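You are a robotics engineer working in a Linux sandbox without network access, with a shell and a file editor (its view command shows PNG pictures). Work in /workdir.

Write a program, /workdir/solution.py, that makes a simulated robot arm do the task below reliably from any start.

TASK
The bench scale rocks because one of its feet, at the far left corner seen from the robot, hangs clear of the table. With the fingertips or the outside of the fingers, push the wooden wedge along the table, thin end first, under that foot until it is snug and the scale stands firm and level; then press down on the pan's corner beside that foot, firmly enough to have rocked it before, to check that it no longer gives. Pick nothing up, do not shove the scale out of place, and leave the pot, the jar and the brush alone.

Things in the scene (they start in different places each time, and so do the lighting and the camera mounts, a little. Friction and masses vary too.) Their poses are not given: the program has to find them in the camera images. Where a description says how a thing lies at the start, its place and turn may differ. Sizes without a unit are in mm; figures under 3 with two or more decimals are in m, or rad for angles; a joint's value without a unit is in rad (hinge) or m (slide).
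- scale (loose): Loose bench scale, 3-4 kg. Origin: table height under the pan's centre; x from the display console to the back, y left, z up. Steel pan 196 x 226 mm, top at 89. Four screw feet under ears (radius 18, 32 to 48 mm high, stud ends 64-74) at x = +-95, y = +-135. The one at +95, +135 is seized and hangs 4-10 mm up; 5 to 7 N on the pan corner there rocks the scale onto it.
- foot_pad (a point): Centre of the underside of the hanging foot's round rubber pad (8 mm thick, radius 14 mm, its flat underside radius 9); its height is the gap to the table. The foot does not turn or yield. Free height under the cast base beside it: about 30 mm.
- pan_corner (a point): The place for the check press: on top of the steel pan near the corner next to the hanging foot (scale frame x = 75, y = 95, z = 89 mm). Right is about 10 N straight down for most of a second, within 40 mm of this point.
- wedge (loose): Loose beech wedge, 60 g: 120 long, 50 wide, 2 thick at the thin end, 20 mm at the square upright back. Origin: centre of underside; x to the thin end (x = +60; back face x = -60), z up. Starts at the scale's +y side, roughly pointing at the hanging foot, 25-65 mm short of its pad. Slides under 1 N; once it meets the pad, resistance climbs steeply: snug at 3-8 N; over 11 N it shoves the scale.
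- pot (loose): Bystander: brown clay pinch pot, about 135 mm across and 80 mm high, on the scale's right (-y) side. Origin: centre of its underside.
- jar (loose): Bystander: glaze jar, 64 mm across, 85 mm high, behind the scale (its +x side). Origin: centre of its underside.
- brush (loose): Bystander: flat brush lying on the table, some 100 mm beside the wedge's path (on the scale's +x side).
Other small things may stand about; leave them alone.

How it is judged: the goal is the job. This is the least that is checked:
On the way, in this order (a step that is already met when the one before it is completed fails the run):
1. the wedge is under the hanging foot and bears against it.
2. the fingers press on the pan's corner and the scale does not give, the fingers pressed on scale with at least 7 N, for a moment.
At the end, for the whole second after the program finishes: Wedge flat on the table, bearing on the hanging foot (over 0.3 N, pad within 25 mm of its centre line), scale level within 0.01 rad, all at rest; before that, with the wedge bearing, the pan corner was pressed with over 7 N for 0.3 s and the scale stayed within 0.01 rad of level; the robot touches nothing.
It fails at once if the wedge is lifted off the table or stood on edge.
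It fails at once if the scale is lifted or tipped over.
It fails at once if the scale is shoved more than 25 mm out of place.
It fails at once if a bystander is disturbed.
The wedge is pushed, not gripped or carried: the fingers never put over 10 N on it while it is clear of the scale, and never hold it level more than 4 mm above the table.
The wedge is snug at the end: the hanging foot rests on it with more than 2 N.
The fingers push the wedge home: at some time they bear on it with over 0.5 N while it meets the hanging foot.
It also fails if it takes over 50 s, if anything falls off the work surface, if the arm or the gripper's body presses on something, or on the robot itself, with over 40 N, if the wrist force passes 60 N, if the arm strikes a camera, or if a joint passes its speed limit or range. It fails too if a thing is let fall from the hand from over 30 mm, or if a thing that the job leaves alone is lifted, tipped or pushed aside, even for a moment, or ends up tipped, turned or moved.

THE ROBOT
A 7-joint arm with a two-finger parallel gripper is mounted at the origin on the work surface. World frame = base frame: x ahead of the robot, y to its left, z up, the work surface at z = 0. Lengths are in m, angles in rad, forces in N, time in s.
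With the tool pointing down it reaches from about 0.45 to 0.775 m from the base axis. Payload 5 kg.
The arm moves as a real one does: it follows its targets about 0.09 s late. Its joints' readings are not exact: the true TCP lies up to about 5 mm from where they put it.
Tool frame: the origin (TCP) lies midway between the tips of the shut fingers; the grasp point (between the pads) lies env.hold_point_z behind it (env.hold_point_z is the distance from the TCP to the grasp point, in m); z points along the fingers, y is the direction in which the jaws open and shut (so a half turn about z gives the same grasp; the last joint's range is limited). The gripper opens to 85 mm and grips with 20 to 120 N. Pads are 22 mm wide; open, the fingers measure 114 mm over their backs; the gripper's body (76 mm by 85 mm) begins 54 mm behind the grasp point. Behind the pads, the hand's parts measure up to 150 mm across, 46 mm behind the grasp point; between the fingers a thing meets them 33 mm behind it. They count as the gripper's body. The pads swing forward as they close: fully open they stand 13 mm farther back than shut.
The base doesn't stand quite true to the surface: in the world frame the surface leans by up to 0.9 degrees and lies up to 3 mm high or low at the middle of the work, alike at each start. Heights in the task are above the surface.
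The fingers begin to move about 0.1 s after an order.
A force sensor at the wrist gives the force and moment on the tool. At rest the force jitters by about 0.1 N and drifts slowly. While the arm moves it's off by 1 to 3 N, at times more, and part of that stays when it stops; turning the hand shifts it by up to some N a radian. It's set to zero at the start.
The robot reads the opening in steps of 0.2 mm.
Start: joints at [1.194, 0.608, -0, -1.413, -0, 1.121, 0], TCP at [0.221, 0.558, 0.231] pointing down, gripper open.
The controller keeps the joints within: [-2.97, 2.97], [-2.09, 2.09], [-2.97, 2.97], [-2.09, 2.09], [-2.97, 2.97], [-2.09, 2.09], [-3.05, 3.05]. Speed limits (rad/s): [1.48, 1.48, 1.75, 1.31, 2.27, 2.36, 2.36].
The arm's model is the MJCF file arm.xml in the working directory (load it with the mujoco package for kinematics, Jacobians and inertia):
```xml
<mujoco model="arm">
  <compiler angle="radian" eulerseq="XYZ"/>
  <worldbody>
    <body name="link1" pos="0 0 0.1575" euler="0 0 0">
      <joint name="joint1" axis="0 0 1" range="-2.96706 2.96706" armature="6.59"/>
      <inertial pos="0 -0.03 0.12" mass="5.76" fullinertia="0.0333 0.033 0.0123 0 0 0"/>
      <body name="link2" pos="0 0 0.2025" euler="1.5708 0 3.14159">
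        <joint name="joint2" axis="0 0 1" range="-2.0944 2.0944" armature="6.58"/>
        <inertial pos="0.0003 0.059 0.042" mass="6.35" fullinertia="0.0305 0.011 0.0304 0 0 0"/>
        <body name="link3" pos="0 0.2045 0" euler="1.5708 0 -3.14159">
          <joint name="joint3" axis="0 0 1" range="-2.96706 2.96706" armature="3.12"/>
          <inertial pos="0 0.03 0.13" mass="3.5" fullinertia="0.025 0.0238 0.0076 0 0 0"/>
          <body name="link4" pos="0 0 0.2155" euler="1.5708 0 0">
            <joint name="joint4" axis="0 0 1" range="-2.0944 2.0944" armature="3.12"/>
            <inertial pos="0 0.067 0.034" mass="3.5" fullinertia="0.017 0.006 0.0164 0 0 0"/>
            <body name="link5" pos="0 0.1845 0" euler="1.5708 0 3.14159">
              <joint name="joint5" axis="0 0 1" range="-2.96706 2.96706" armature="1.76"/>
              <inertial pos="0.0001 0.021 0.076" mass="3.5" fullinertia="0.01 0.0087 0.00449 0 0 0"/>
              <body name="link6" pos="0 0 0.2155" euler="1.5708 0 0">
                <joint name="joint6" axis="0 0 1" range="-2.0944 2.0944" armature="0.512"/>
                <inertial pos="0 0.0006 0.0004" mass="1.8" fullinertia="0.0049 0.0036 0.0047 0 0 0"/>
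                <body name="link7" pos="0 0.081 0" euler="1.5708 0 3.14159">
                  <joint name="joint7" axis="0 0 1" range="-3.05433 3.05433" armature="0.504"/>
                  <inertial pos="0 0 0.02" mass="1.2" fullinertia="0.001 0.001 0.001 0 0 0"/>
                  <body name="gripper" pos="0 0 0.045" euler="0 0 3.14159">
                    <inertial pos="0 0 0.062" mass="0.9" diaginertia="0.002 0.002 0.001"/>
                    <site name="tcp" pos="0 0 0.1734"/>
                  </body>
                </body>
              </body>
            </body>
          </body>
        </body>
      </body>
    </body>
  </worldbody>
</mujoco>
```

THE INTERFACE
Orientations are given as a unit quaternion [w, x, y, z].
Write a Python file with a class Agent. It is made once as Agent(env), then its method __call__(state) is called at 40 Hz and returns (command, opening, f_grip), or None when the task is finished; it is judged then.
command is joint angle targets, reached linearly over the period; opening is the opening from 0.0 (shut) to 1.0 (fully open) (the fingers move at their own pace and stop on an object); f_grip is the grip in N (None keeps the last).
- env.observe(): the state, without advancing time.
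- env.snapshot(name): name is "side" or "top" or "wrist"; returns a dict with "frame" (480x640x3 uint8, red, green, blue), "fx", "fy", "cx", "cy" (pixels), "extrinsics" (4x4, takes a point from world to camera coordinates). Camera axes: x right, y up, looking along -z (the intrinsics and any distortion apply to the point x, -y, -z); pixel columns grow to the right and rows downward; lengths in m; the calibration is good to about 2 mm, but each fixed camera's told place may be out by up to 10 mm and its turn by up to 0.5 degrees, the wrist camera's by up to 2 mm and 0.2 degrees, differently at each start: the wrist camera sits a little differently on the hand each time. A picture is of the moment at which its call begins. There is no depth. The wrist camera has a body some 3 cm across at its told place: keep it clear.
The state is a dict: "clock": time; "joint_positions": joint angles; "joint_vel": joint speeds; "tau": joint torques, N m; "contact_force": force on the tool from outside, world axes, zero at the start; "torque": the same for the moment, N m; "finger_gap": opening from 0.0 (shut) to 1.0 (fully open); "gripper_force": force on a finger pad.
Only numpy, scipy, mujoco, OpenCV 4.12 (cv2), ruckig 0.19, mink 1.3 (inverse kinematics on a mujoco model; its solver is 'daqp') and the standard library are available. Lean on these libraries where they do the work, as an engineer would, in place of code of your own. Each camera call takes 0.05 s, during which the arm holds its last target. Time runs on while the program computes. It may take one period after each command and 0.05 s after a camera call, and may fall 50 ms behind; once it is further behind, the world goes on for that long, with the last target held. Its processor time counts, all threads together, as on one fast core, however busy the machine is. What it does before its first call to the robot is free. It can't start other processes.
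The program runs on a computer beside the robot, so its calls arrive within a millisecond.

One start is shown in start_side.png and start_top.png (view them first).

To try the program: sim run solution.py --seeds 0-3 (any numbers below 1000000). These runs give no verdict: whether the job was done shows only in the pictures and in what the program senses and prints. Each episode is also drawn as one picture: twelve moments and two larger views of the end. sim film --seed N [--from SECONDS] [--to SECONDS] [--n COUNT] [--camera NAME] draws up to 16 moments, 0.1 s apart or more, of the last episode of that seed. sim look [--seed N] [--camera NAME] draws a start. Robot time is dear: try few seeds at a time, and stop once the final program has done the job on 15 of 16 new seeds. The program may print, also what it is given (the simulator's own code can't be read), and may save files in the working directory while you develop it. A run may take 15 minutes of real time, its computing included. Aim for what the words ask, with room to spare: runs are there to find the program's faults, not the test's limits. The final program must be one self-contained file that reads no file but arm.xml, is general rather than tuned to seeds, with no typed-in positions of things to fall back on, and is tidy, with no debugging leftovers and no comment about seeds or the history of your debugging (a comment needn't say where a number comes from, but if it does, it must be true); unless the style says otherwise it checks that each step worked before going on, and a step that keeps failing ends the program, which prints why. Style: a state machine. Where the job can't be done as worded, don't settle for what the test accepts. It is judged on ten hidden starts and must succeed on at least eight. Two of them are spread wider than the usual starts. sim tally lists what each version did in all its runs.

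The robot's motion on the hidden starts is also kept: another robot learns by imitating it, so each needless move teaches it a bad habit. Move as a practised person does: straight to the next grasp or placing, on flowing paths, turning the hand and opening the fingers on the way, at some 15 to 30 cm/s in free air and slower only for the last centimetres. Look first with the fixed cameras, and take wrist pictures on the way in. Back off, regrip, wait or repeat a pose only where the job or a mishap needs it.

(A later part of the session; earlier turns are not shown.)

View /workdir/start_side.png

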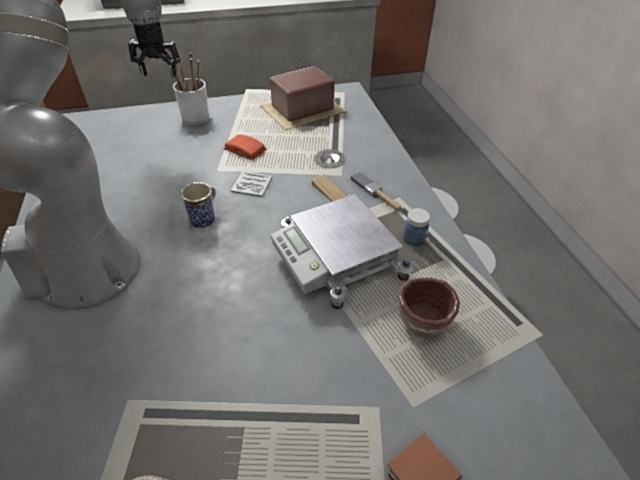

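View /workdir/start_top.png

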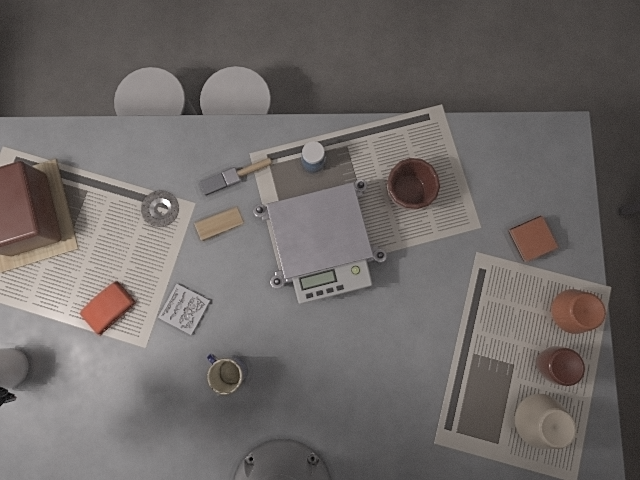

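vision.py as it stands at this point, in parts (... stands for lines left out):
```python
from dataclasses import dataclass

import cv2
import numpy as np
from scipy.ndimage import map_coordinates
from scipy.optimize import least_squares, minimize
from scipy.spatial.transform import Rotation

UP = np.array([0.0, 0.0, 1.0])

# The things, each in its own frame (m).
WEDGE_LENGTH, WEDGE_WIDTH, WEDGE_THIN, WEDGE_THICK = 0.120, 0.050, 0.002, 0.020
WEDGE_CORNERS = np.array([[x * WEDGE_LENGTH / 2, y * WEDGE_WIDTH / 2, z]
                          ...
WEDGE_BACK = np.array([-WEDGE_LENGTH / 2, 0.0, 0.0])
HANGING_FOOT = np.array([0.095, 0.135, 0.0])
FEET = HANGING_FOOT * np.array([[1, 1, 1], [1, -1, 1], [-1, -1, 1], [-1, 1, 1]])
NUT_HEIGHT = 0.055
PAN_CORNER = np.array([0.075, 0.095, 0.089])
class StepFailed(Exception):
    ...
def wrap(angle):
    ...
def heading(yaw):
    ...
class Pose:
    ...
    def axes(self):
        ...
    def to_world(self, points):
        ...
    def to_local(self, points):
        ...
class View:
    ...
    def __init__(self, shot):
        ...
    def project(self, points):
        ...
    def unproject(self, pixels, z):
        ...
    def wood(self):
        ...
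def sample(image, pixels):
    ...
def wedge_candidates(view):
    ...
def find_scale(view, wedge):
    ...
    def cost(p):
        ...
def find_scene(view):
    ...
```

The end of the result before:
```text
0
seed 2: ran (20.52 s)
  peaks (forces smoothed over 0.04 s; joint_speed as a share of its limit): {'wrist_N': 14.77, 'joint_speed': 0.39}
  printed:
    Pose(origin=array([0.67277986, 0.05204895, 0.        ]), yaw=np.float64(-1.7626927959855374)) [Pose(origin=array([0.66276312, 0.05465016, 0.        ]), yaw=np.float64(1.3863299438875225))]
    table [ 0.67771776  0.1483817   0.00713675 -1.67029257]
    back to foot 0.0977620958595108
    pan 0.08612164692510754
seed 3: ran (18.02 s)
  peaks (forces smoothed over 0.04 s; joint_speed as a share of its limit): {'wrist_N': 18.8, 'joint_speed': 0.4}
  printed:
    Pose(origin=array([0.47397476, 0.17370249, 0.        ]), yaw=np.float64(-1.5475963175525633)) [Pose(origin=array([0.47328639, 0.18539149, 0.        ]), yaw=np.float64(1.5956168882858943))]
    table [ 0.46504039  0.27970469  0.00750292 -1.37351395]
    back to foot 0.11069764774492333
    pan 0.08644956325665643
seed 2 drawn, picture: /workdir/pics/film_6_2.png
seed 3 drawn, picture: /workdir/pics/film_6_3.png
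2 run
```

```bash
cd /workdir; python -c "import matplotlib" ; cat > t3.py <<'E'
from vision import *
import pickle,glob
np.set_printoptions(precision=2,suppress=True,linewidth=150)
R=[]
for f in sorted(glob.glob('data/p1_*')):
    log,sh=pickle.load(open(f,'rb'))
    I=[s['frame'][...,::-1] for s in sh[1:]]; R+= [np.hstack(I[:3]),np.hstack(I[3:])]
    for i,(tag,st,p,at) in enumerate(log):
        near=any(l[0]!=tag for l in log[max(0,i-8):i+14]) and tag in('push','hold','press','hold2')
        if i%10==0 or (near and i%2==0):
            A=Pose(np.zeros(3),log[-1][2][3]); print(tag,'%.2f'%st['clock'],A.to_local(at[:3])*1e3,A.to_local(p[:3]-at[:3])*1e3,A.to_local(st['contact_force']),'%.2f'%st['finger_gap'])
cv2.imwrite('m.png',np.vstack(R))
E
python t3.py
```

View /workdir/m.png

View /workdir/pics/film_6_3.png

```text
app 0.00 [-577.07  164.24  231.32] [0.01 0.01 0.  ] [0. 0. 0.] 1.00
app 0.30 [-575.26  166.96  231.35] [5.05 7.82 0.14] [-0.58 -1.22 -0.18] 1.00
app 0.55 [-557.87  193.77  231.72] [14.2  21.73  0.23] [-1.2  -0.84  0.42] 1.00
app 0.80 [-522.91  247.5   232.09] [17.3  26.13 -0.07] [ 0.03 -0.33  1.3 ] 1.00
app 1.05 [-484.49  306.01  231.69] [17.38 26.08 -0.49] [0.41 0.06 0.25] 1.00
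app 1.30 [-445.88  364.37  230.3 ] [17.48 26.01 -1.02] [ 1.15  0.31 -0.35] 1.00
app 1.55 [-407.05  422.55  227.63] [17.61 25.89 -1.73] [-0.53  0.2  -0.7 ] 1.00
app 1.80 [-367.93  480.4   223.21] [17.77 25.71 -2.73] [-0.2  -0.24 -0.21] 1.00
app 2.05 [-328.43  537.77  216.22] [17.98 25.33 -4.35] [0.42 0.31 0.25] 1.00
app 2.30 [-288.43  594.06  204.87] [18.25 24.37 -7.52] [-0.14  0.95  0.27] 1.00
app 2.55 [-248.75  645.78  184.3 ] [ 14.    15.75 -12.87] [0.94 0.38 0.91] 1.00
app 2.85 [-223.44  669.5   150.38] [ 1.51 -0.86 -8.14] [ 0.88 -0.08 -3.11] 1.00
app 3.10 [-219.55  665.61  123.12] [  1.61  -2.16 -16.59] [-0.26  0.13 -0.19] 0.73
app 3.35 [-216.58  661.72   85.96] [  0.8   -1.07 -16.75] [0.57 0.56 0.54] 0.35
app 3.60 [-215.22  659.96   48.6 ] [  0.22  -0.31 -15.22] [ 0.16 -0.16  0.12] 0.35
app 3.85 [-214.92  659.41   23.66] [-0.05  0.18 -1.66] [-0.06 -0.24 -0.4 ] 0.35
table 4.10 [-214.96  659.59   21.09] [-0.   -0.   -0.89] [0.15 0.17 0.13] 0.35
table 4.35 [-214.97  659.59   19.09] [ 0.01 -0.   -0.89] [-0.02  0.06  0.08] 0.35
table 4.60 [-214.97  659.59   17.1 ] [ 0.  -0.  -0.9] [-0.1   0.18  0.3 ] 0.35
table 4.85 [-214.96  659.59   15.1 ] [-0.   0.  -0.9] [-0.14  0.23 -0.02] 0.35
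table 5.10 [-214.98  659.59   13.1 ] [ 0.01 -0.   -0.9 ] [ 0.11  0.32 -0.18] 0.35
table 5.35 [-214.96  659.59   11.1 ] [ 0.   0.  -0.9] [-0.05 -0.01  0.09] 0.35
table 5.60 [-214.97  659.59    9.1 ] [ 0.01 -0.   -0.9 ] [-0.23 -0.11  0.19] 0.35
table 5.85 [-214.97  659.63    7.14] [ 0.01 -0.03 -0.73] [ 0.78 -1.06  7.23] 0.35
table 6.10 [-214.93  659.51    9.22] [-0.03  0.08  4.69] [-0.11 -0.17 -0.62] 0.35
slide 6.40 [-214.97  659.63   16.15] [ 0.29 -0.04 -0.01] [ 0.23  0.06 -0.12] 0.35
slide 6.65 [-209.42  659.51   16.09] [6.61 0.09 0.05] [-0.05 -0.15 -0.67] 0.35
slide 6.90 [-194.53  659.6    16.14] [ 6.72 -0.01 -0.01] [ 0.02 -0.04  0.26] 0.35
slide 7.15 [-179.54  659.6    16.13] [ 6.72 -0.    0.01] [-0.28  0.61  0.24] 0.35
slide 7.40 [-164.54  659.6    16.14] [ 6.73 -0.    0.  ] [-0.26 -0.07 -0.29] 0.35
slide 7.65 [-149.52  659.6    16.13] [ 6.71 -0.    0.01] [ 0.08 -0.02 -0.06] 0.35
slide 7.90 [-134.59  659.6    16.14] [ 5.27 -0.01 -0.  ] [ 0.57 -0.55  0.02] 0.35
push 8.05 [-128.65  659.61   16.14] [ 1.35 -0.02  0.  ] [0.12 0.09 0.06] 0.35
push 8.10 [-127.93  659.61   16.14] [ 1.13 -0.01 -0.  ] [-0.07  0.25  0.42] 0.35
push 8.15 [-127.41  659.6    16.14] [ 1.11 -0.01 -0.  ] [-0.07  0.15  0.04] 0.35
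push 8.20 [-126.93  659.59   16.13] [1.12 0.   0.  ] [-0.17  0.09 -0.  ] 0.35
push 8.40 [-124.93  659.59   16.13] [1.13 0.01 0.  ] [-0.27  0.19 -0.17] 0.35
push 8.65 [-122.43  659.59   16.14] [ 1.13 -0.   -0.  ] [-0.04  0.18 -0.2 ] 0.35
push 8.90 [-119.92  659.59   16.13] [1.12 0.   0.  ] [-0.28  0.21 -0.15] 0.35
push 9.15 [-117.42  659.59   16.13] [1.12 0.   0.  ] [ 0.05  0.26 -0.26] 0.35
push 9.40 [-114.94  659.59   16.14] [ 1.13 -0.   -0.  ] [-0.29  0.03 -0.02] 0.35
push 9.65 [-112.44  659.59   16.14] [ 1.14 -0.   -0.  ] [0.02 0.21 0.01] 0.35
push 9.90 [-109.93  659.59   16.13] [1.13 0.   0.  ] [-0.13  0.01 -0.2 ] 0.35
push 10.15 [-107.43  659.59   16.14] [ 1.13  0.   -0.  ] [-0.17  0.04 -0.32] 0.35
push 10.40 [-104.93  659.59   16.13] [1.13 0.01 0.  ] [-0.16 -0.09 -0.27] 0.35
push 10.65 [-102.43  659.59   16.13] [1.13 0.   0.01] [-0.25  0.21 -0.32] 0.35
push 10.80 [-100.94  659.59   16.13] [1.14 0.   0.01] [-0.37  0.03 -0.17] 0.35
push 10.85 [-100.46  659.58   16.13] [1.16 0.01 0.01] [-0.66  0.05 -0.39] 0.35
push 10.90 [-100.    659.57   16.12] [1.2  0.02 0.02] [-1.4   0.08 -0.36] 0.35
push 10.95 [-99.57 659.57  16.12] [1.27 0.02 0.02] [-2.06  0.13 -0.64] 0.35
push 11.00 [-99.13 659.57  16.12] [1.33 0.02 0.01] [-3.03  0.1  -0.81] 0.35
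push 11.05 [-98.73 659.56  16.12] [1.43 0.03 0.02] [-4.13  0.05 -0.77] 0.35
hold 11.10 [-98.32 659.56  16.12] [1.27 0.03 0.01] [-5.25 -0.15 -1.02] 0.35
hold 11.15 [-97.94 659.55  16.12] [0.89 0.04 0.02] [-6.3  -0.04 -1.24] 0.35
hold 11.20 [-97.72 659.56  16.12] [0.67 0.04 0.01] [-6.13  0.24 -1.13] 0.35
hold 11.25 [-97.64 659.57  16.12] [0.58 0.03 0.01] [-6.28  0.16 -1.33] 0.35
hold 11.40 [-97.64 659.56  16.13] [0.59 0.03 0.01] [-6.21  0.33 -1.27] 0.35
hold 11.55 [-97.64 659.56  16.12] [0.59 0.03 0.02] [-6.26  0.24 -1.15] 0.35
hold 11.60 [-97.65 659.56  16.12] [0.6  0.03 0.01] [-6.17  0.17 -1.19] 0.35
hold 11.65 [-97.64 659.56  16.13] [0.59 0.03 0.01] [-6.12  0.18 -1.12] 0.35
hold 11.70 [-97.64 659.56  16.12] [0.59 0.03 0.01] [-6.19  0.21 -1.23] 0.35
hold 11.75 [-97.64 659.55  16.12] [0.59 0.04 0.02] [-6.16  0.25 -1.24] 0.35
hold 11.80 [-97.64 659.56  16.12] [0.59 0.03 0.01] [-6.28  0.1  -1.23] 0.35
up 11.90 [-97.63 659.56  16.12] [0.3  0.03 0.04] [-6.12  0.18 -1.17] 0.35
up 12.15 [-101.78  659.42   20.3 ] [-4.32  0.18 11.49] [-0.36  0.27 -1.8 ] 0.35
up 12.40 [-109.17  659.59   51.96] [-1.39  0.01 16.75] [-0.73 -0.09  0.37] 0.35
up 12.65 [-111.5   659.62   89.39] [-0.4  -0.03 16.63] [0.18 0.22 0.46] 0.35
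up 12.90 [-112.07  659.75  121.38] [ 0.01 -0.16  5.27] [-0.28 -0.21  1.02] 0.35
up 13.20 [-111.86  659.61  127.16] [ 2.04 -0.24  0.12] [-0.29  0.21 -0.29] 0.32
up 13.45 [-97.65 658.09 128.02] [17.43 -1.72  0.94] [-1.3  -0.11 -0.03] 0.00
up 13.70 [-53.14 653.7  129.86] [22.27 -2.32  0.21] [ 0.57 -0.03 -0.03] 0.00
up 13.95 [ -3.4  648.69 129.12] [22.12 -2.33 -2.2 ] [-0.31 -0.11  0.55] 0.00
up 14.20 [ 41.62 644.16 120.6 ] [ 9.68 -1.09 -7.41] [ 1.82 -0.32  0.67] 0.00
press 14.45 [ 52.64 642.83 108.48] [-0.02  0.11 -0.47] [ 0.02  0.05 -0.43] 0.00
press 14.55 [ 52.63 642.9  108.12] [-0.01  0.04 -0.36] [-0.04 -0.01  0.03] 0.00
press 14.60 [ 52.62 642.93 108.01] [ 0.   0.  -0.5] [-0.11  0.08  0.19] 0.00
press 14.65 [ 52.62 642.94 107.81] [ 0.   -0.   -0.55] [-0.11  0.1   0.18] 0.00
press 14.75 [ 52.63 642.94 107.32] [-0.   -0.01 -0.56] [0.02 0.22 0.14] 0.00
press 15.00 [ 52.63 642.93 106.06] [-0.    0.   -0.55] [-0.08 -0.03  0.06] 0.00
press 15.25 [ 52.62 642.93 104.82] [ 0.    0.   -0.56] [-0.13 -0.19 -0.02] 0.00
press 15.50 [ 52.62 642.93 103.57] [ 0.01  0.   -0.56] [-0.2  -0.08  0.26] 0.00
press 15.75 [ 52.62 642.94 102.32] [ 0.01 -0.   -0.56] [-0.15 -0.1   0.2 ] 0.00
press 16.00 [ 52.63 642.93 101.07] [-0.01  0.   -0.56] [ 0.   -0.1   0.15] 0.00
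press 16.25 [ 52.63 642.93  99.82] [-0.01  0.   -0.56] [-0.01  0.04  0.21] 0.00
press 16.50 [ 52.62 642.94  98.57] [ 0.   -0.   -0.56] [0.07 0.23 0.1 ] 0.00
press 16.75 [ 52.62 642.94  97.32] [ 0.01 -0.   -0.56] [ 0.08 -0.03  0.12] 0.00
press 17.00 [ 52.62 642.94  96.07] [ 0.   -0.01 -0.56] [ 0.2   0.18 -0.02] 0.00
press 17.25 [ 52.62 642.94  94.82] [ 0.   -0.   -0.56] [-0.07  0.05 -0.04] 0.00
press 17.30 [ 52.62 642.93  94.57] [-0.    0.   -0.56] [-0.01 -0.02  0.05] 0.00
press 17.35 [ 52.61 642.93  94.31] [ 0.01  0.   -0.55] [-0.26 -0.01  0.03] 0.00
press 17.40 [ 52.62 642.94  94.08] [ 0.01 -0.01 -0.57] [-0.06 -0.05  0.02] 0.00
press 17.45 [ 52.63 642.94  93.83] [-0.01 -0.   -0.57] [-0.04  0.06 -0.15] 0.00
press 17.50 [ 52.63 642.93  93.57] [-0.    0.   -0.56] [ 0.07  0.14 -0.21] 0.00
press 17.55 [ 52.62 642.94  93.33] [ 0.   -0.01 -0.56] [-0.12 -0.14  2.56] 0.00
hold2 17.60 [ 52.62 642.98  93.21] [-0.   -0.05 -0.45] [-0.21 -1.92  8.74] -0.00
hold2 17.65 [ 52.61 643.01  93.16] [ 0.01 -0.07 -0.4 ] [-0.26 -3.07 11.91] -0.00
hold2 17.70 [ 52.63 643.01  93.16] [-0.   -0.08 -0.4 ] [-0.33 -3.4  11.99] -0.00
hold2 17.75 [ 52.61 643.02  93.16] [ 0.01 -0.08 -0.4 ] [-0.38 -3.52 12.03] -0.00
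hold2 18.00 [ 52.62 643.01  93.16] [ 0.   -0.08 -0.4 ] [-0.34 -3.44 12.01] -0.00
hold2 18.05 [ 52.62 643.02  93.16] [ 0.01 -0.08 -0.4 ] [-0.39 -3.46 11.99] -0.00
hold2 18.10 [ 52.61 643.01  93.16] [ 0.01 -0.08 -0.4 ] [-0.4  -3.5  11.99] -0.00
hold2 18.15 [ 52.62 643.02  93.16] [ 0.   -0.08 -0.4 ] [-0.35 -3.54 11.93] -0.00
hold2 18.20 [ 52.62 643.01  93.16] [ 0.01 -0.08 -0.39] [-0.35 -3.56 12.07] -0.00
hold2 18.25 [ 52.62 643.02  93.17] [ 0.   -0.08 -0.4 ] [-0.38 -3.5  12.11] -0.00
hold2 18.30 [ 52.62 643.01  93.16] [ 0.01 -0.07 -0.4 ] [-0.39 -3.52 12.07] -0.00
off 18.50 [ 52.62 642.91  93.61] [0.   0.02 4.4 ] [-0.34  0.13 -1.15] 0.00
off 18.75 [ 52.61 642.84 113.55] [ 0.01  0.09 15.6 ] [-0.51  0.37 -0.49] 0.00
off 19.00 [ 52.64 643.09 143.36] [-0.02 -0.15  4.49] [-0.28  0.22  0.54] 0.00
app 0.00 [-503.81  325.83  231.32] [0.01 0.01 0.  ] [0. 0. 0.] 1.00
app 0.30 [-500.98  327.48  231.35] [7.86 4.94 0.25] [-1.3  -0.93 -0.61] 1.00
app 0.55 [-473.8   344.3   231.92] [22.11 13.55  0.16] [-1.46 -0.63  0.65] 1.00
app 0.80 [-419.17  377.85  231.64] [26.85 16.09 -0.96] [-0.71 -0.3  -1.23] 1.00
app 1.05 [-359.3   413.96  228.46] [26.9  15.8  -2.73] [-0.64 -0.14 -1.28] 1.00
app 1.30 [-299.43  449.28  220.62] [26.77 15.2  -5.78] [ 0.38 -0.2   0.08] 1.00
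app 1.55 [-240.33  482.68  204.08] [ 24.96  12.92 -12.36] [1.36 0.15 0.23] 1.00
app 1.80 [-193.76  505.64  172.66] [  9.3    3.18 -14.47] [ 1.76  0.78 -0.37] 1.00
app 2.10 [-181.68  509.62  141.38] [ -0.4    0.24 -15.51] [-0.03 -0.77  1.2 ] 0.93
app 2.35 [-182.51  510.3   105.18] [ -0.23   0.18 -16.8 ] [-0.55  0.31 -0.12] 0.51
app 2.60 [-182.97  510.72   67.68] [ -0.09   0.05 -16.79] [-0.12 -0.04 -0.76] 0.35
app 2.85 [-183.09  510.75   32.64] [-0.03  0.08 -8.7 ] [ 0.23  0.31 -1.08] 0.35
table 3.10 [-183.1   510.77   21.96] [-0.02  0.07 -0.76] [ 0.04 -0.31 -0.13] 0.35
table 3.35 [-183.12  510.84   20.1 ] [-0.  -0.  -0.9] [ 0.1  -0.21 -0.23] 0.35
table 3.60 [-183.12  510.83   18.09] [-0.01  0.   -0.89] [-0.08 -0.31 -0.08] 0.35
table 3.85 [-183.12  510.84   16.1 ] [ 0.   -0.01 -0.9 ] [ 0.03 -0.32 -0.11] 0.35
table 4.10 [-183.12  510.84   14.1 ] [-0.  -0.  -0.9] [-0.11 -0.22 -0.01] 0.35
table 4.35 [-183.12  510.84   12.1 ] [ 0.   -0.01 -0.9 ] [ 0.08 -0.34 -0.27] 0.35
table 4.60 [-183.13  510.84   10.1 ] [ 0.  -0.  -0.9] [ 0.01 -0.24  0.09] 0.35
table 4.85 [-183.12  510.83    8.09] [-0.    0.   -0.89] [-0.34 -0.26 -0.31] 0.35
table 5.10 [-183.12  510.84    7.71] [-0.   -0.    3.34] [ 0.12 -0.28 -1.08] 0.35
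table 5.35 [-183.15  510.9    15.79] [ 0.03 -0.07  0.72] [-0.05  0.16  0.42] 0.35
slide 5.65 [-181.11  510.83   16.51] [ 5.64  0.01 -0.  ] [-0.83  0.08  0.08] 0.35
slide 5.90 [-167.19  510.84   16.5 ] [ 6.72 -0.01 -0.  ] [-0.51 -0.7  -0.14] 0.35
slide 6.15 [-152.19  510.84   16.5 ] [ 6.72 -0.   -0.  ] [-0.06 -0.41 -0.37] 0.35
slide 6.40 [-137.19  510.84   16.5 ] [ 6.72 -0.    0.  ] [-0.63  0.26 -0.79] 0.35
slide 6.65 [-122.19  510.84   16.5 ] [ 6.71 -0.    0.  ] [-0.71  0.08 -0.5 ] 0.35
push 6.90 [-109.89  510.84   16.5 ] [ 1.48 -0.01  0.  ] [ 0.33 -0.1  -0.6 ] 0.35
push 6.95 [-109.08  510.85   16.5 ] [ 1.17 -0.01 -0.  ] [-0.18 -0.22 -0.46] 0.35
push 7.00 [-108.52  510.84   16.5 ] [ 1.12 -0.01 -0.  ] [-0.08 -0.03 -0.3 ] 0.35
push 7.05 [-108.02  510.84   16.5 ] [ 1.12 -0.    0.  ] [-0.17 -0.06 -0.23] 0.35
push 7.15 [-107.04  510.84   16.5 ] [ 1.13 -0.   -0.  ] [-0.11  0.06 -0.57] 0.35
push 7.40 [-104.54  510.84   16.5 ] [ 1.13 -0.   -0.  ] [-0.2  -0.26 -0.47] 0.35
push 7.65 [-102.03  510.84   16.5 ] [ 1.13 -0.    0.  ] [-0.06 -0.23 -0.28] 0.35
push 7.90 [-99.54 510.84  16.51] [ 1.13 -0.   -0.  ] [-0.16 -0.34 -0.06] 0.35
push 8.15 [-97.03 510.83  16.5 ] [1.12 0.   0.  ] [-0.13 -0.19 -0.26] 0.35
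push 8.35 [-95.04 510.83  16.5 ] [1.13 0.   0.  ] [-0.23 -0.02 -0.4 ] 0.35
push 8.40 [-94.55 510.83  16.5 ] [1.14 0.   0.01] [-0.34 -0.28 -0.36] 0.35
push 8.45 [-94.08 510.84  16.5 ] [1.17 0.   0.  ] [-1.06 -0.16 -0.56] 0.35
push 8.50 [-93.62 510.84  16.5 ] [1.21 0.   0.  ] [-1.74 -0.21 -0.59] 0.35
push 8.55 [-93.16 510.84  16.5 ] [ 1.25 -0.    0.  ] [-2.55 -0.13 -0.74] 0.35
push 8.60 [-92.73 510.84  16.51] [ 1.32 -0.01 -0.01] [-3.7  -0.12 -0.54] 0.35
hold 8.65 [-92.31 510.85  16.51] [ 1.15 -0.01 -0.01] [-4.84 -0.12 -0.56] 0.35
hold 8.70 [-91.9  510.85  16.52] [ 0.74 -0.02 -0.01] [-5.7  -0.25 -0.66] 0.35
hold 8.75 [-91.66 510.86  16.52] [ 0.51 -0.02 -0.02] [-5.62 -0.13 -0.76] 0.35
hold 8.80 [-91.58 510.86  16.53] [ 0.43 -0.03 -0.02] [-5.87 -0.11 -0.71] 0.35
hold 8.90 [-91.58 510.87  16.53] [ 0.42 -0.03 -0.02] [-5.87 -0.12 -0.78] 0.35
hold 9.10 [-91.57 510.86  16.52] [ 0.41 -0.03 -0.02] [-5.86 -0.06 -0.7 ] 0.35
hold 9.15 [-91.57 510.86  16.52] [ 0.41 -0.03 -0.02] [-5.78 -0.15 -0.72] 0.35
hold 9.20 [-91.59 510.86  16.52] [ 0.43 -0.02 -0.02] [-5.78 -0.12 -0.86] 0.35
hold 9.25 [-91.58 510.86  16.51] [ 0.42 -0.03 -0.01] [-5.87 -0.2  -0.72] 0.35
hold 9.30 [-91.57 510.86  16.52] [ 0.42 -0.02 -0.02] [-5.89 -0.14 -0.65] 0.35
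hold 9.35 [-91.58 510.85  16.52] [ 0.42 -0.02 -0.01] [-5.86 -0.21 -0.69] 0.35
up 9.40 [-91.57 510.86  16.52] [ 0.41 -0.02 -0.02] [-5.81 -0.17 -0.67] 0.35
up 9.65 [-93.92 510.74  18.06] [-4.56  0.1   7.85] [ 0.43 -0.39 -1.54] 0.35
up 9.90 [-102.36  510.8    44.91] [-1.79  0.04 16.67] [ 0.18 -0.06  0.02] 0.35
up 10.15 [-105.33  510.88   82.26] [-0.53 -0.04 16.78] [-0.23 -0.29 -0.61] 0.35
up 10.40 [-106.14  510.96  117.16] [-0.01 -0.12  8.52] [-0.44 -0.08  0.52] 0.35
up 10.70 [-106.15  510.87  127.51] [ 0.66 -0.12  0.03] [-0.04 -0.07 -0.27] 0.35
up 10.95 [-97.29 509.71 128.02] [14.18 -1.67  0.79] [-1.54  0.21 -0.37] 0.00
up 11.20 [-57.26 504.98 129.86] [22.18 -2.76  0.53] [-1.07  0.32  0.11] 0.00
up 11.45 [ -7.64 498.99 130.21] [22.17 -2.78 -0.97] [-0.26 -0.97  0.06] 0.00
up 11.70 [ 41.39 493.1  125.76] [18.06 -2.32 -5.27] [ 0.32 -0.29  0.55] 0.00
up 11.95 [ 68.61 489.63 111.9 ] [ 0.85 -0.08 -3.28] [ 0.6   0.24 -1.14] 0.00
press 12.05 [ 69.44 489.46 108.95] [ 0.02  0.09 -0.57] [ 0.16 -0.29 -0.78] 0.00
press 12.15 [ 69.47 489.52 108.5 ] [-0.01  0.04 -0.37] [ 0.   -0.18 -0.03] 0.00
press 12.20 [ 69.47 489.55 108.38] [-0.01  0.01 -0.5 ] [ 0.   -0.29 -0.07] 0.00
press 12.25 [ 69.47 489.56 108.17] [-0.01 -0.   -0.54] [ 0.01 -0.15 -0.06] 0.00
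press 12.50 [ 69.46 489.55 106.93] [-0.    0.   -0.56] [ 0.04 -0.12 -0.06] 0.00
press 12.75 [ 69.46 489.56 105.69] [-0.   -0.   -0.56] [ 0.17 -0.18 -0.17] 0.00
press 13.00 [ 69.46 489.56 104.43] [-0.    0.   -0.56] [-0.09 -0.14 -0.23] 0.00
press 13.25 [ 69.46 489.56 103.19] [-0.   -0.01 -0.56] [ 0.03 -0.25 -0.11] 0.00
press 13.50 [ 69.47 489.55 101.94] [-0.01  0.   -0.56] [-0.18  0.01 -0.23] 0.00
press 13.75 [ 69.46 489.56 100.69] [-0.   -0.   -0.56] [ 0.09 -0.24  0.08] 0.00
press 14.00 [ 69.46 489.56  99.44] [ 0.   -0.   -0.56] [-0.2  -0.27 -0.  ] 0.00
press 14.25 [ 69.46 489.55  98.19] [-0.    0.   -0.56] [-0.17 -0.19 -0.09] 0.00
press 14.50 [ 69.46 489.56  96.93] [ 0.    0.   -0.56] [-0.12 -0.12 -0.21] 0.00
press 14.75 [ 69.46 489.56  95.68] [-0.   -0.   -0.56] [-0.33 -0.24 -0.18] 0.00
press 14.80 [ 69.46 489.55  95.44] [ 0.    0.01 -0.56] [ 0.02 -0.27 -0.16] 0.00
press 14.85 [ 69.47 489.56  95.19] [-0.01 -0.   -0.57] [ 0.05 -0.44 -0.03] 0.00
press 14.90 [ 69.46 489.56  94.94] [-0.   -0.   -0.56] [ 0.03 -0.4  -0.2 ] 0.00
press 14.95 [ 69.46 489.56  94.69] [-0.   -0.01 -0.56] [-0.13 -0.24 -0.09] 0.00
press 15.00 [ 69.46 489.55  94.43] [-0.    0.   -0.56] [-0.1  -0.29 -0.21] 0.00
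press 15.05 [ 69.46 489.55  94.19] [ 0.    0.   -0.56] [ 0.17 -0.45 -0.26] 0.00
hold2 15.10 [ 69.46 489.57  93.95] [ 0.   -0.01 -0.45] [-0.15 -0.87  5.21] -0.00
hold2 15.15 [ 69.46 489.62  93.83] [ 0.   -0.06 -0.33] [-0.61 -2.78 13.95] -0.00
hold2 15.20 [ 69.46 489.64  93.81] [ 0.   -0.09 -0.31] [-0.59 -3.63 16.13] -0.00
hold2 15.25 [ 69.45 489.64  93.81] [ 0.01 -0.09 -0.31] [-0.77 -3.81 16.29] -0.00
hold2 15.50 [ 69.46 489.66  93.82] [-0.   -0.1  -0.32] [-0.75 -3.81 16.12] -0.00
hold2 15.55 [ 69.46 489.64  93.81] [-0.   -0.08 -0.31] [-0.69 -3.84 16.06] -0.00
hold2 15.60 [ 69.46 489.65  93.81] [ 0.   -0.09 -0.31] [-0.82 -3.83 16.06] -0.00
hold2 15.65 [ 69.46 489.65  93.82] [ 0.   -0.09 -0.31] [-0.69 -3.78 16.08] -0.00
hold2 15.70 [ 69.46 489.64  93.81] [ 0.   -0.09 -0.31] [-0.69 -3.83 16.12] -0.00
hold2 15.75 [ 69.46 489.64  93.82] [-0.   -0.09 -0.31] [-0.66 -3.84 16.15] -0.00
hold2 15.80 [ 69.46 489.64  93.81] [ 0.   -0.08 -0.31] [-0.68 -3.9  16.12] -0.00
off 16.00 [ 69.46 489.57  94.05] [ 0.   -0.01  3.02] [ 0.1  -0.87  1.15] -0.00
off 16.25 [ 69.44 489.45 111.02] [ 0.02  0.1  15.36] [ 0.2   0.07 -0.13] 0.00
off 16.50 [ 69.47 489.69 141.96] [-0.01 -0.13  5.9 ] [ 0.06 -0.41  0.91] 0.00
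Traceback (most recent call last):
  File "<string>", line 1, in <module>
    import matplotlib
ModuleNotFoundError: No module named 'matplotlib'
```

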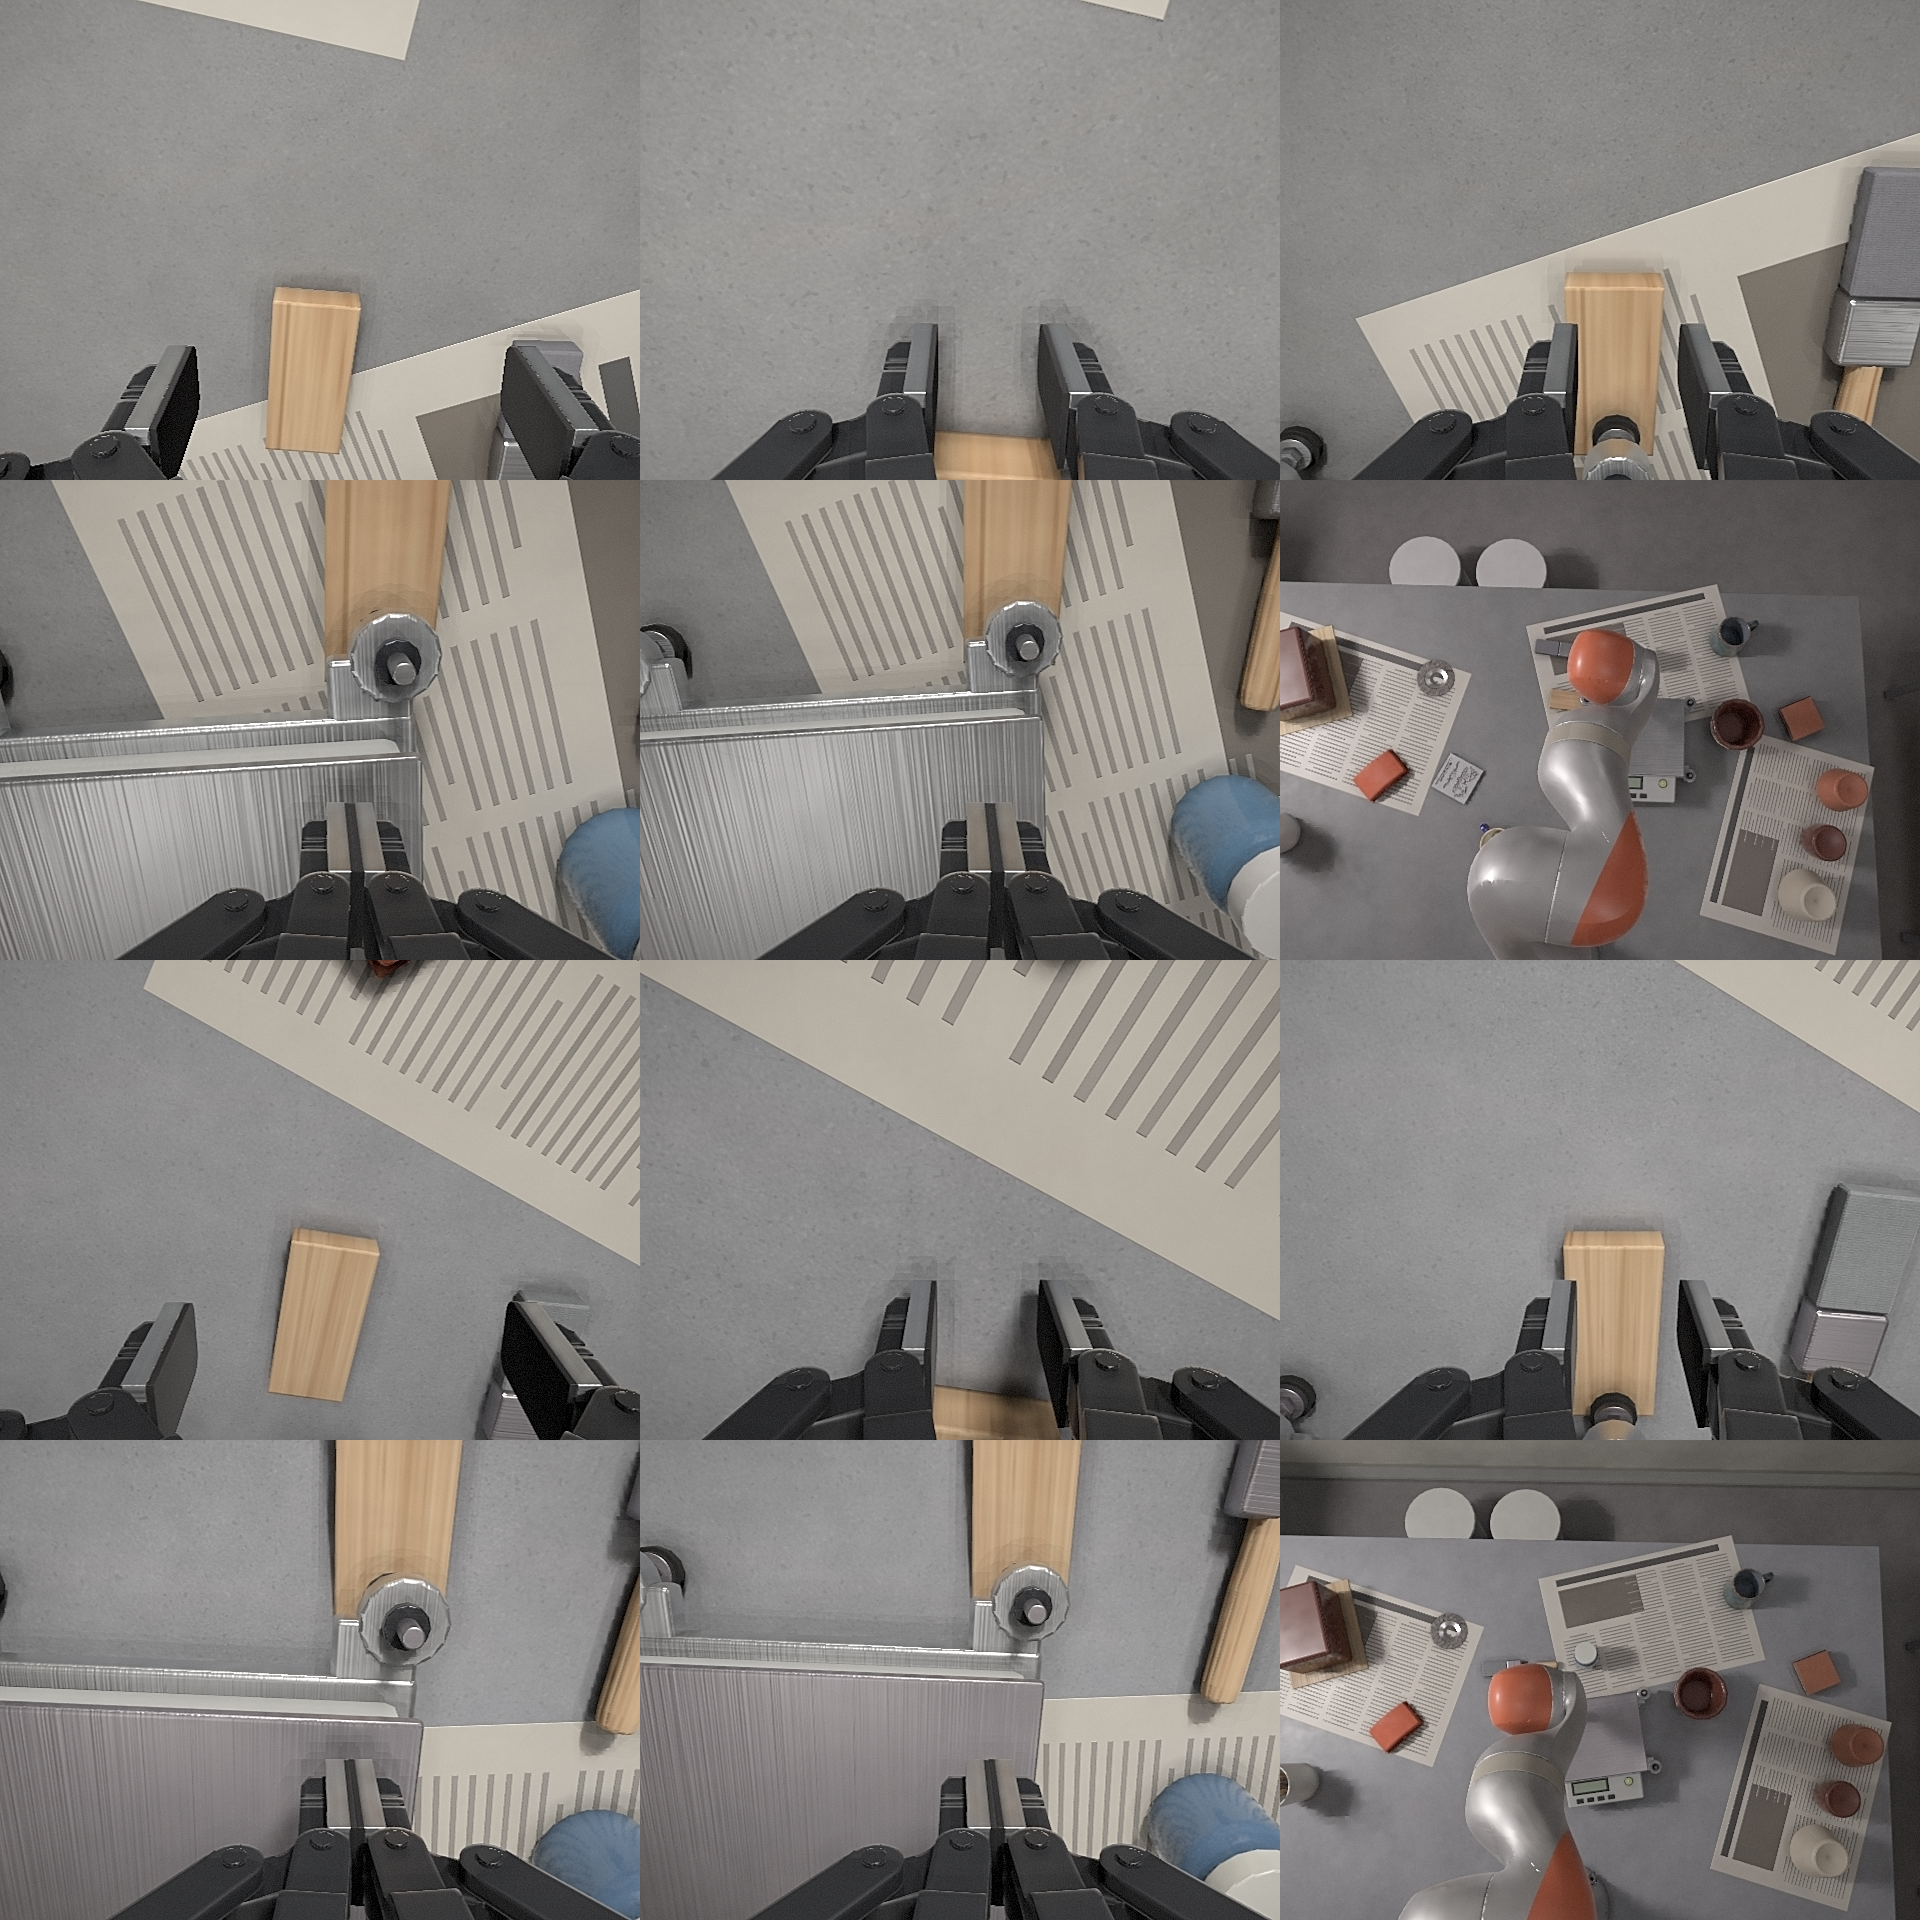

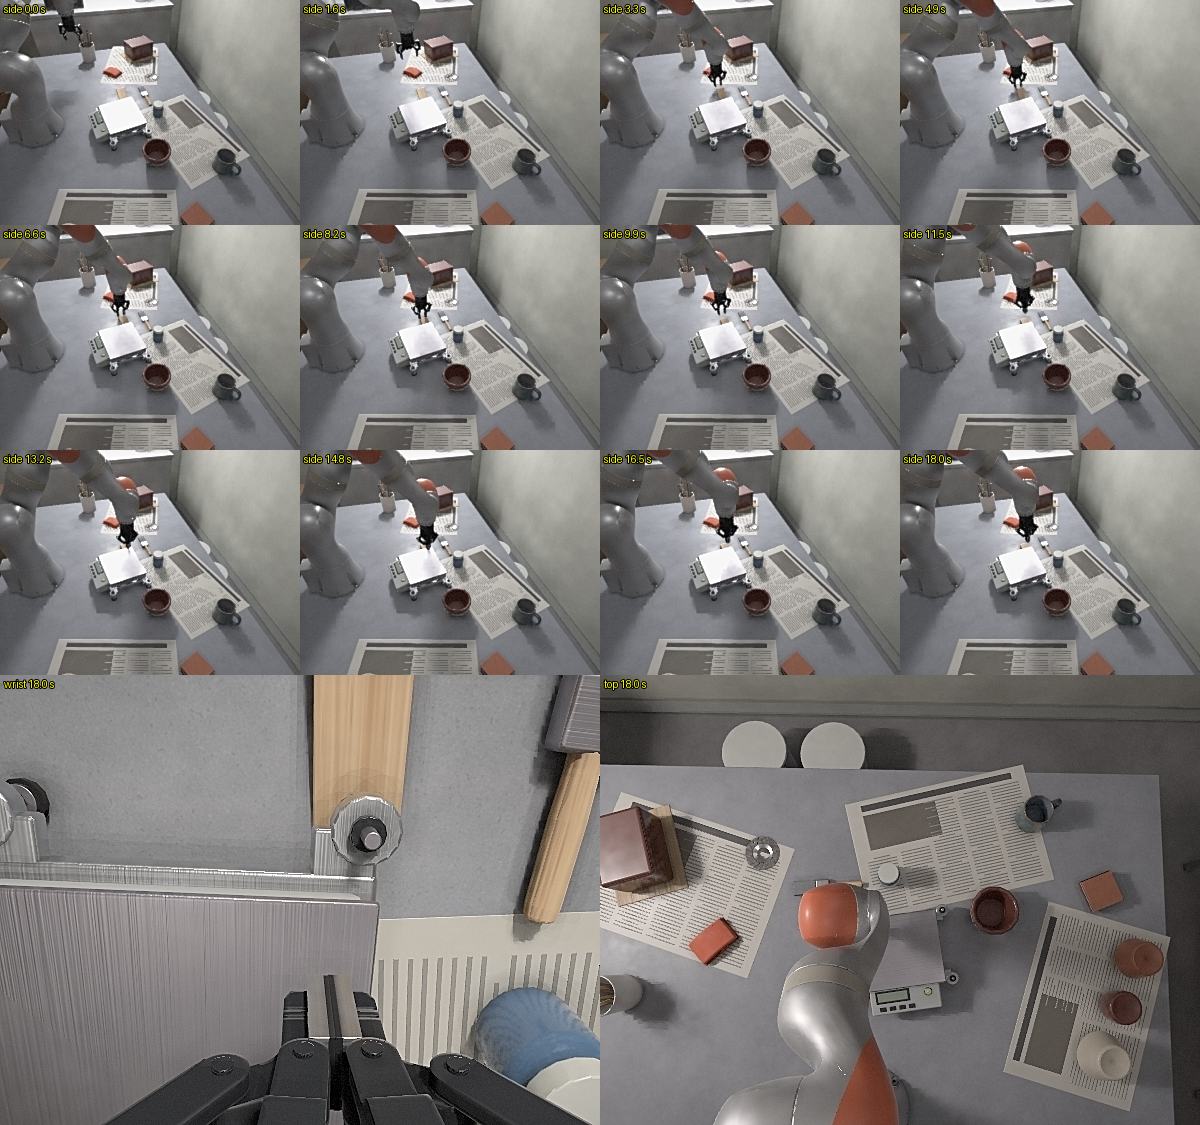

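```bash
cd /workdir; cat > fit.py <<'E'


def outline_points(view, wedge):
    """Points along the wedge's silhouette, in its own frame, and the outward normal of each in the picture."""
    pixels = view.project(wedge.to_world(WEDGE_CORNERS))
    hull = ConvexHull(pixels).vertices
    points, normals = [], []
    for a, b in zip(hull, np.roll(hull, -1)):
        dx, dy = pixels[b] - pixels[a]
        length = np.hypot(dx, dy)
        for share in np.arange(3, length - 3, 2) / length:
            points.append(WEDGE_CORNERS[a] + share * (WEDGE_CORNERS[b] - WEDGE_CORNERS[a]))
            normals.append([dy / length, -dx / length])
    return np.array(points), np.array(normals)


def fit_wedge(view, wedge, free_height):
    """Fits the silhouette to the edge of the wood's colour; None if too little of that edge agrees."""
    warmth = view.wood()[1]
    start = np.r_[wedge.origin, wedge.yaw]
    slack = np.array([0.02, 0.02, 0.02 if free_height else 1e-5, 0.5])
    p = start
    for reach in (12, 5, 5):
        points, normals = outline_points(view, Pose(p[:3], p[3]))
        pixels = view.project(Pose(p[:3], p[3]).to_world(points))
        steps = np.arange(-reach, reach + 0.1, 0.5)
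        rays = pixels[:, None] + steps[:, None] * normals[:, None]
        profile = sample(warmth, rays)
        inner, outer = profile[:, :3].mean(axis=1), profile[:, -3:].mean(axis=1)
        in_picture = ((rays > 0) & (rays < np.array(warmth.shape[::-1]) - 1)).all(axis=(1, 2))
        seen = in_picture & (inner - outer > 15)
        if seen.sum() < 30:
            return None
        woodiness = (profile[seen] - outer[seen, None]) / (inner - outer)[seen, None]
        shift = 0.5 * np.clip(2 * woodiness - 0.5, 0, 1).sum(axis=1) - reach - 0.25
        points, normals = points[seen], normals[seen]
        edge = pixels[seen] + shift[:, None] * normals

        def misfit(q):
            across = ((view.project(Pose(q[:3], q[3]).to_world(points)) - edge) * normals).sum(axis=1)
            return np.r_[across, (q - start) / slack]

        fit = least_squares(misfit, p, loss="soft_l1", f_scale=0.5, x_scale=slack, xtol=1e-4)
        p = fit.x
    DBG.append((seen.sum(),np.median(np.abs(fit.fun))))
    return Pose(p[:3], p[3]) if np.median(np.abs(fit.fun)) < 1.0 else None
E
sed -i 's/from scipy.spatial.transform import Rotation/from scipy.spatial import ConvexHull/' vision.py; cat fit.py >> vision.py
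cat > t4.py <<'E'
from vision import *
import pickle,glob,time
np.set_printoptions(precision=4,suppress=True,linewidth=150)
R=[]
for f in sorted(glob.glob('data/p1_*')):
    log,sh=pickle.load(open(f,'rb'))
    V=[View(s) for s in sh]
    w,c=find_scene(V[0]);print(w);w=fit_wedge(V[0],w,False);print('top',w,DBG[-1])
    t=time.time();g=wedge_candidates(V[1])[0];w2=fit_wedge(V[1],Pose(g.origin,w.yaw),True);print('wrist',w2,DBG[-1],time.time()-t)
    foot=c.to_world(HANGING_FOOT)+w2.origin-w.origin
    at=[l[3] for l in log if l[0]=='hold'][-1]
    e=Pose(at[:3]+heading(at[3])*.071-UP*.009,at[3]);print('exp',e)
    I=[]
    for k in (1,3,4,5):
        w3=w2 if k==1 else fit_wedge(V[k],e,True);print(k,w3,DBG[-1],w3 and w3.to_local(foot))
        im=np.ascontiguousarray(sh[k]['frame'][...,::-1])
        if w3:
          for p in V[k].project(np.r_[w3.to_world(outline_points(V[k],w3)[0][::4]),[foot,foot+UP*.07]]): cv2.circle(im,tuple(np.round(p).astype(int)),1,(0,0,255),-1)
        I.append(im[:,150:550])
    R.append(np.hstack(I))
cv2.imwrite('m.png',np.vstack(R))
E
python t4.py
```

View /workdir/m.png

```text
Pose(origin=array([0.6728, 0.052 , 0.    ]), yaw=np.float64(-1.7626927959855374))
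top Pose(origin=array([0.6734, 0.0513, 0.    ]), yaw=np.float64(-1.7540133059440768)) (np.int64(53), np.float64(0.0963431659168997))
wrist Pose(origin=array([0.6614, 0.0504, 0.0022]), yaw=np.float64(-1.7572716627969196)) (np.int64(226), np.float64(0.4845869894245786)) 0.01782822608947754
exp Pose(origin=array([ 0.659 , -0.039 ,  0.0071]), yaw=np.float64(-1.6699246371656664))
1 Pose(origin=array([0.6614, 0.0504, 0.0022]), yaw=np.float64(-1.7572716627969196)) (np.int64(226), np.float64(0.4845869894245786)) [ 0.1298  0.0162 -0.    ]
3 Pose(origin=array([ 0.6584, -0.041 ,  0.0001]), yaw=np.float64(-1.6646657551351238)) (np.int64(201), np.float64(0.3931695967590039)) [ 0.0394 -0.0015  0.0021]
4 Pose(origin=array([ 0.6608, -0.039 ,  0.0059]), yaw=np.float64(-1.6721259894022424)) (np.int64(167), np.float64(0.056464884456668446)) [ 0.0417 -0.0034 -0.0037]
5 Pose(origin=array([ 0.6609, -0.039 ,  0.006 ]), yaw=np.float64(-1.6705123814255107)) (np.int64(149), np.float64(0.07745961407509572)) [ 0.0417 -0.0035 -0.0038]
Pose(origin=array([0.474 , 0.1737, 0.    ]), yaw=np.float64(-1.5475963175525633))
top Pose(origin=array([0.4748, 0.1739, 0.    ]), yaw=np.float64(-1.528523724819516)) (np.int64(55), np.float64(0.12625549835516345))
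wrist Pose(origin=array([0.4728, 0.1829, 0.005 ]), yaw=np.float64(-1.5388346923039897)) (np.int64(234), np.float64(0.4067392232543141)) 0.021190404891967773
exp Pose(origin=array([0.4969, 0.1203, 0.0075]), yaw=np.float64(-1.3731501265825243))
1 Pose(origin=array([0.4728, 0.1829, 0.005 ]), yaw=np.float64(-1.5388346923039897)) (np.int64(234), np.float64(0.4067392232543141)) [ 0.116  0.029 -0.   ]
3 Pose(origin=array([ 0.4986,  0.1167, -0.0065]), yaw=np.float64(-1.3690325839601432)) (np.int64(224), np.float64(0.313492448914268)) [ 0.0492 -0.003   0.0114]
4 Pose(origin=array([0.4985, 0.1216, 0.008 ]), yaw=np.float64(-1.3737879291764847)) (np.int64(188), np.float64(0.04149744383012267)) [ 0.054  -0.0036 -0.0031]
5 Pose(origin=array([0.4979, 0.1241, 0.0087]), yaw=np.float64(-1.372979432008123)) (np.int64(168), np.float64(0.03610548258880057)) [ 0.0566 -0.0037 -0.0038]
```

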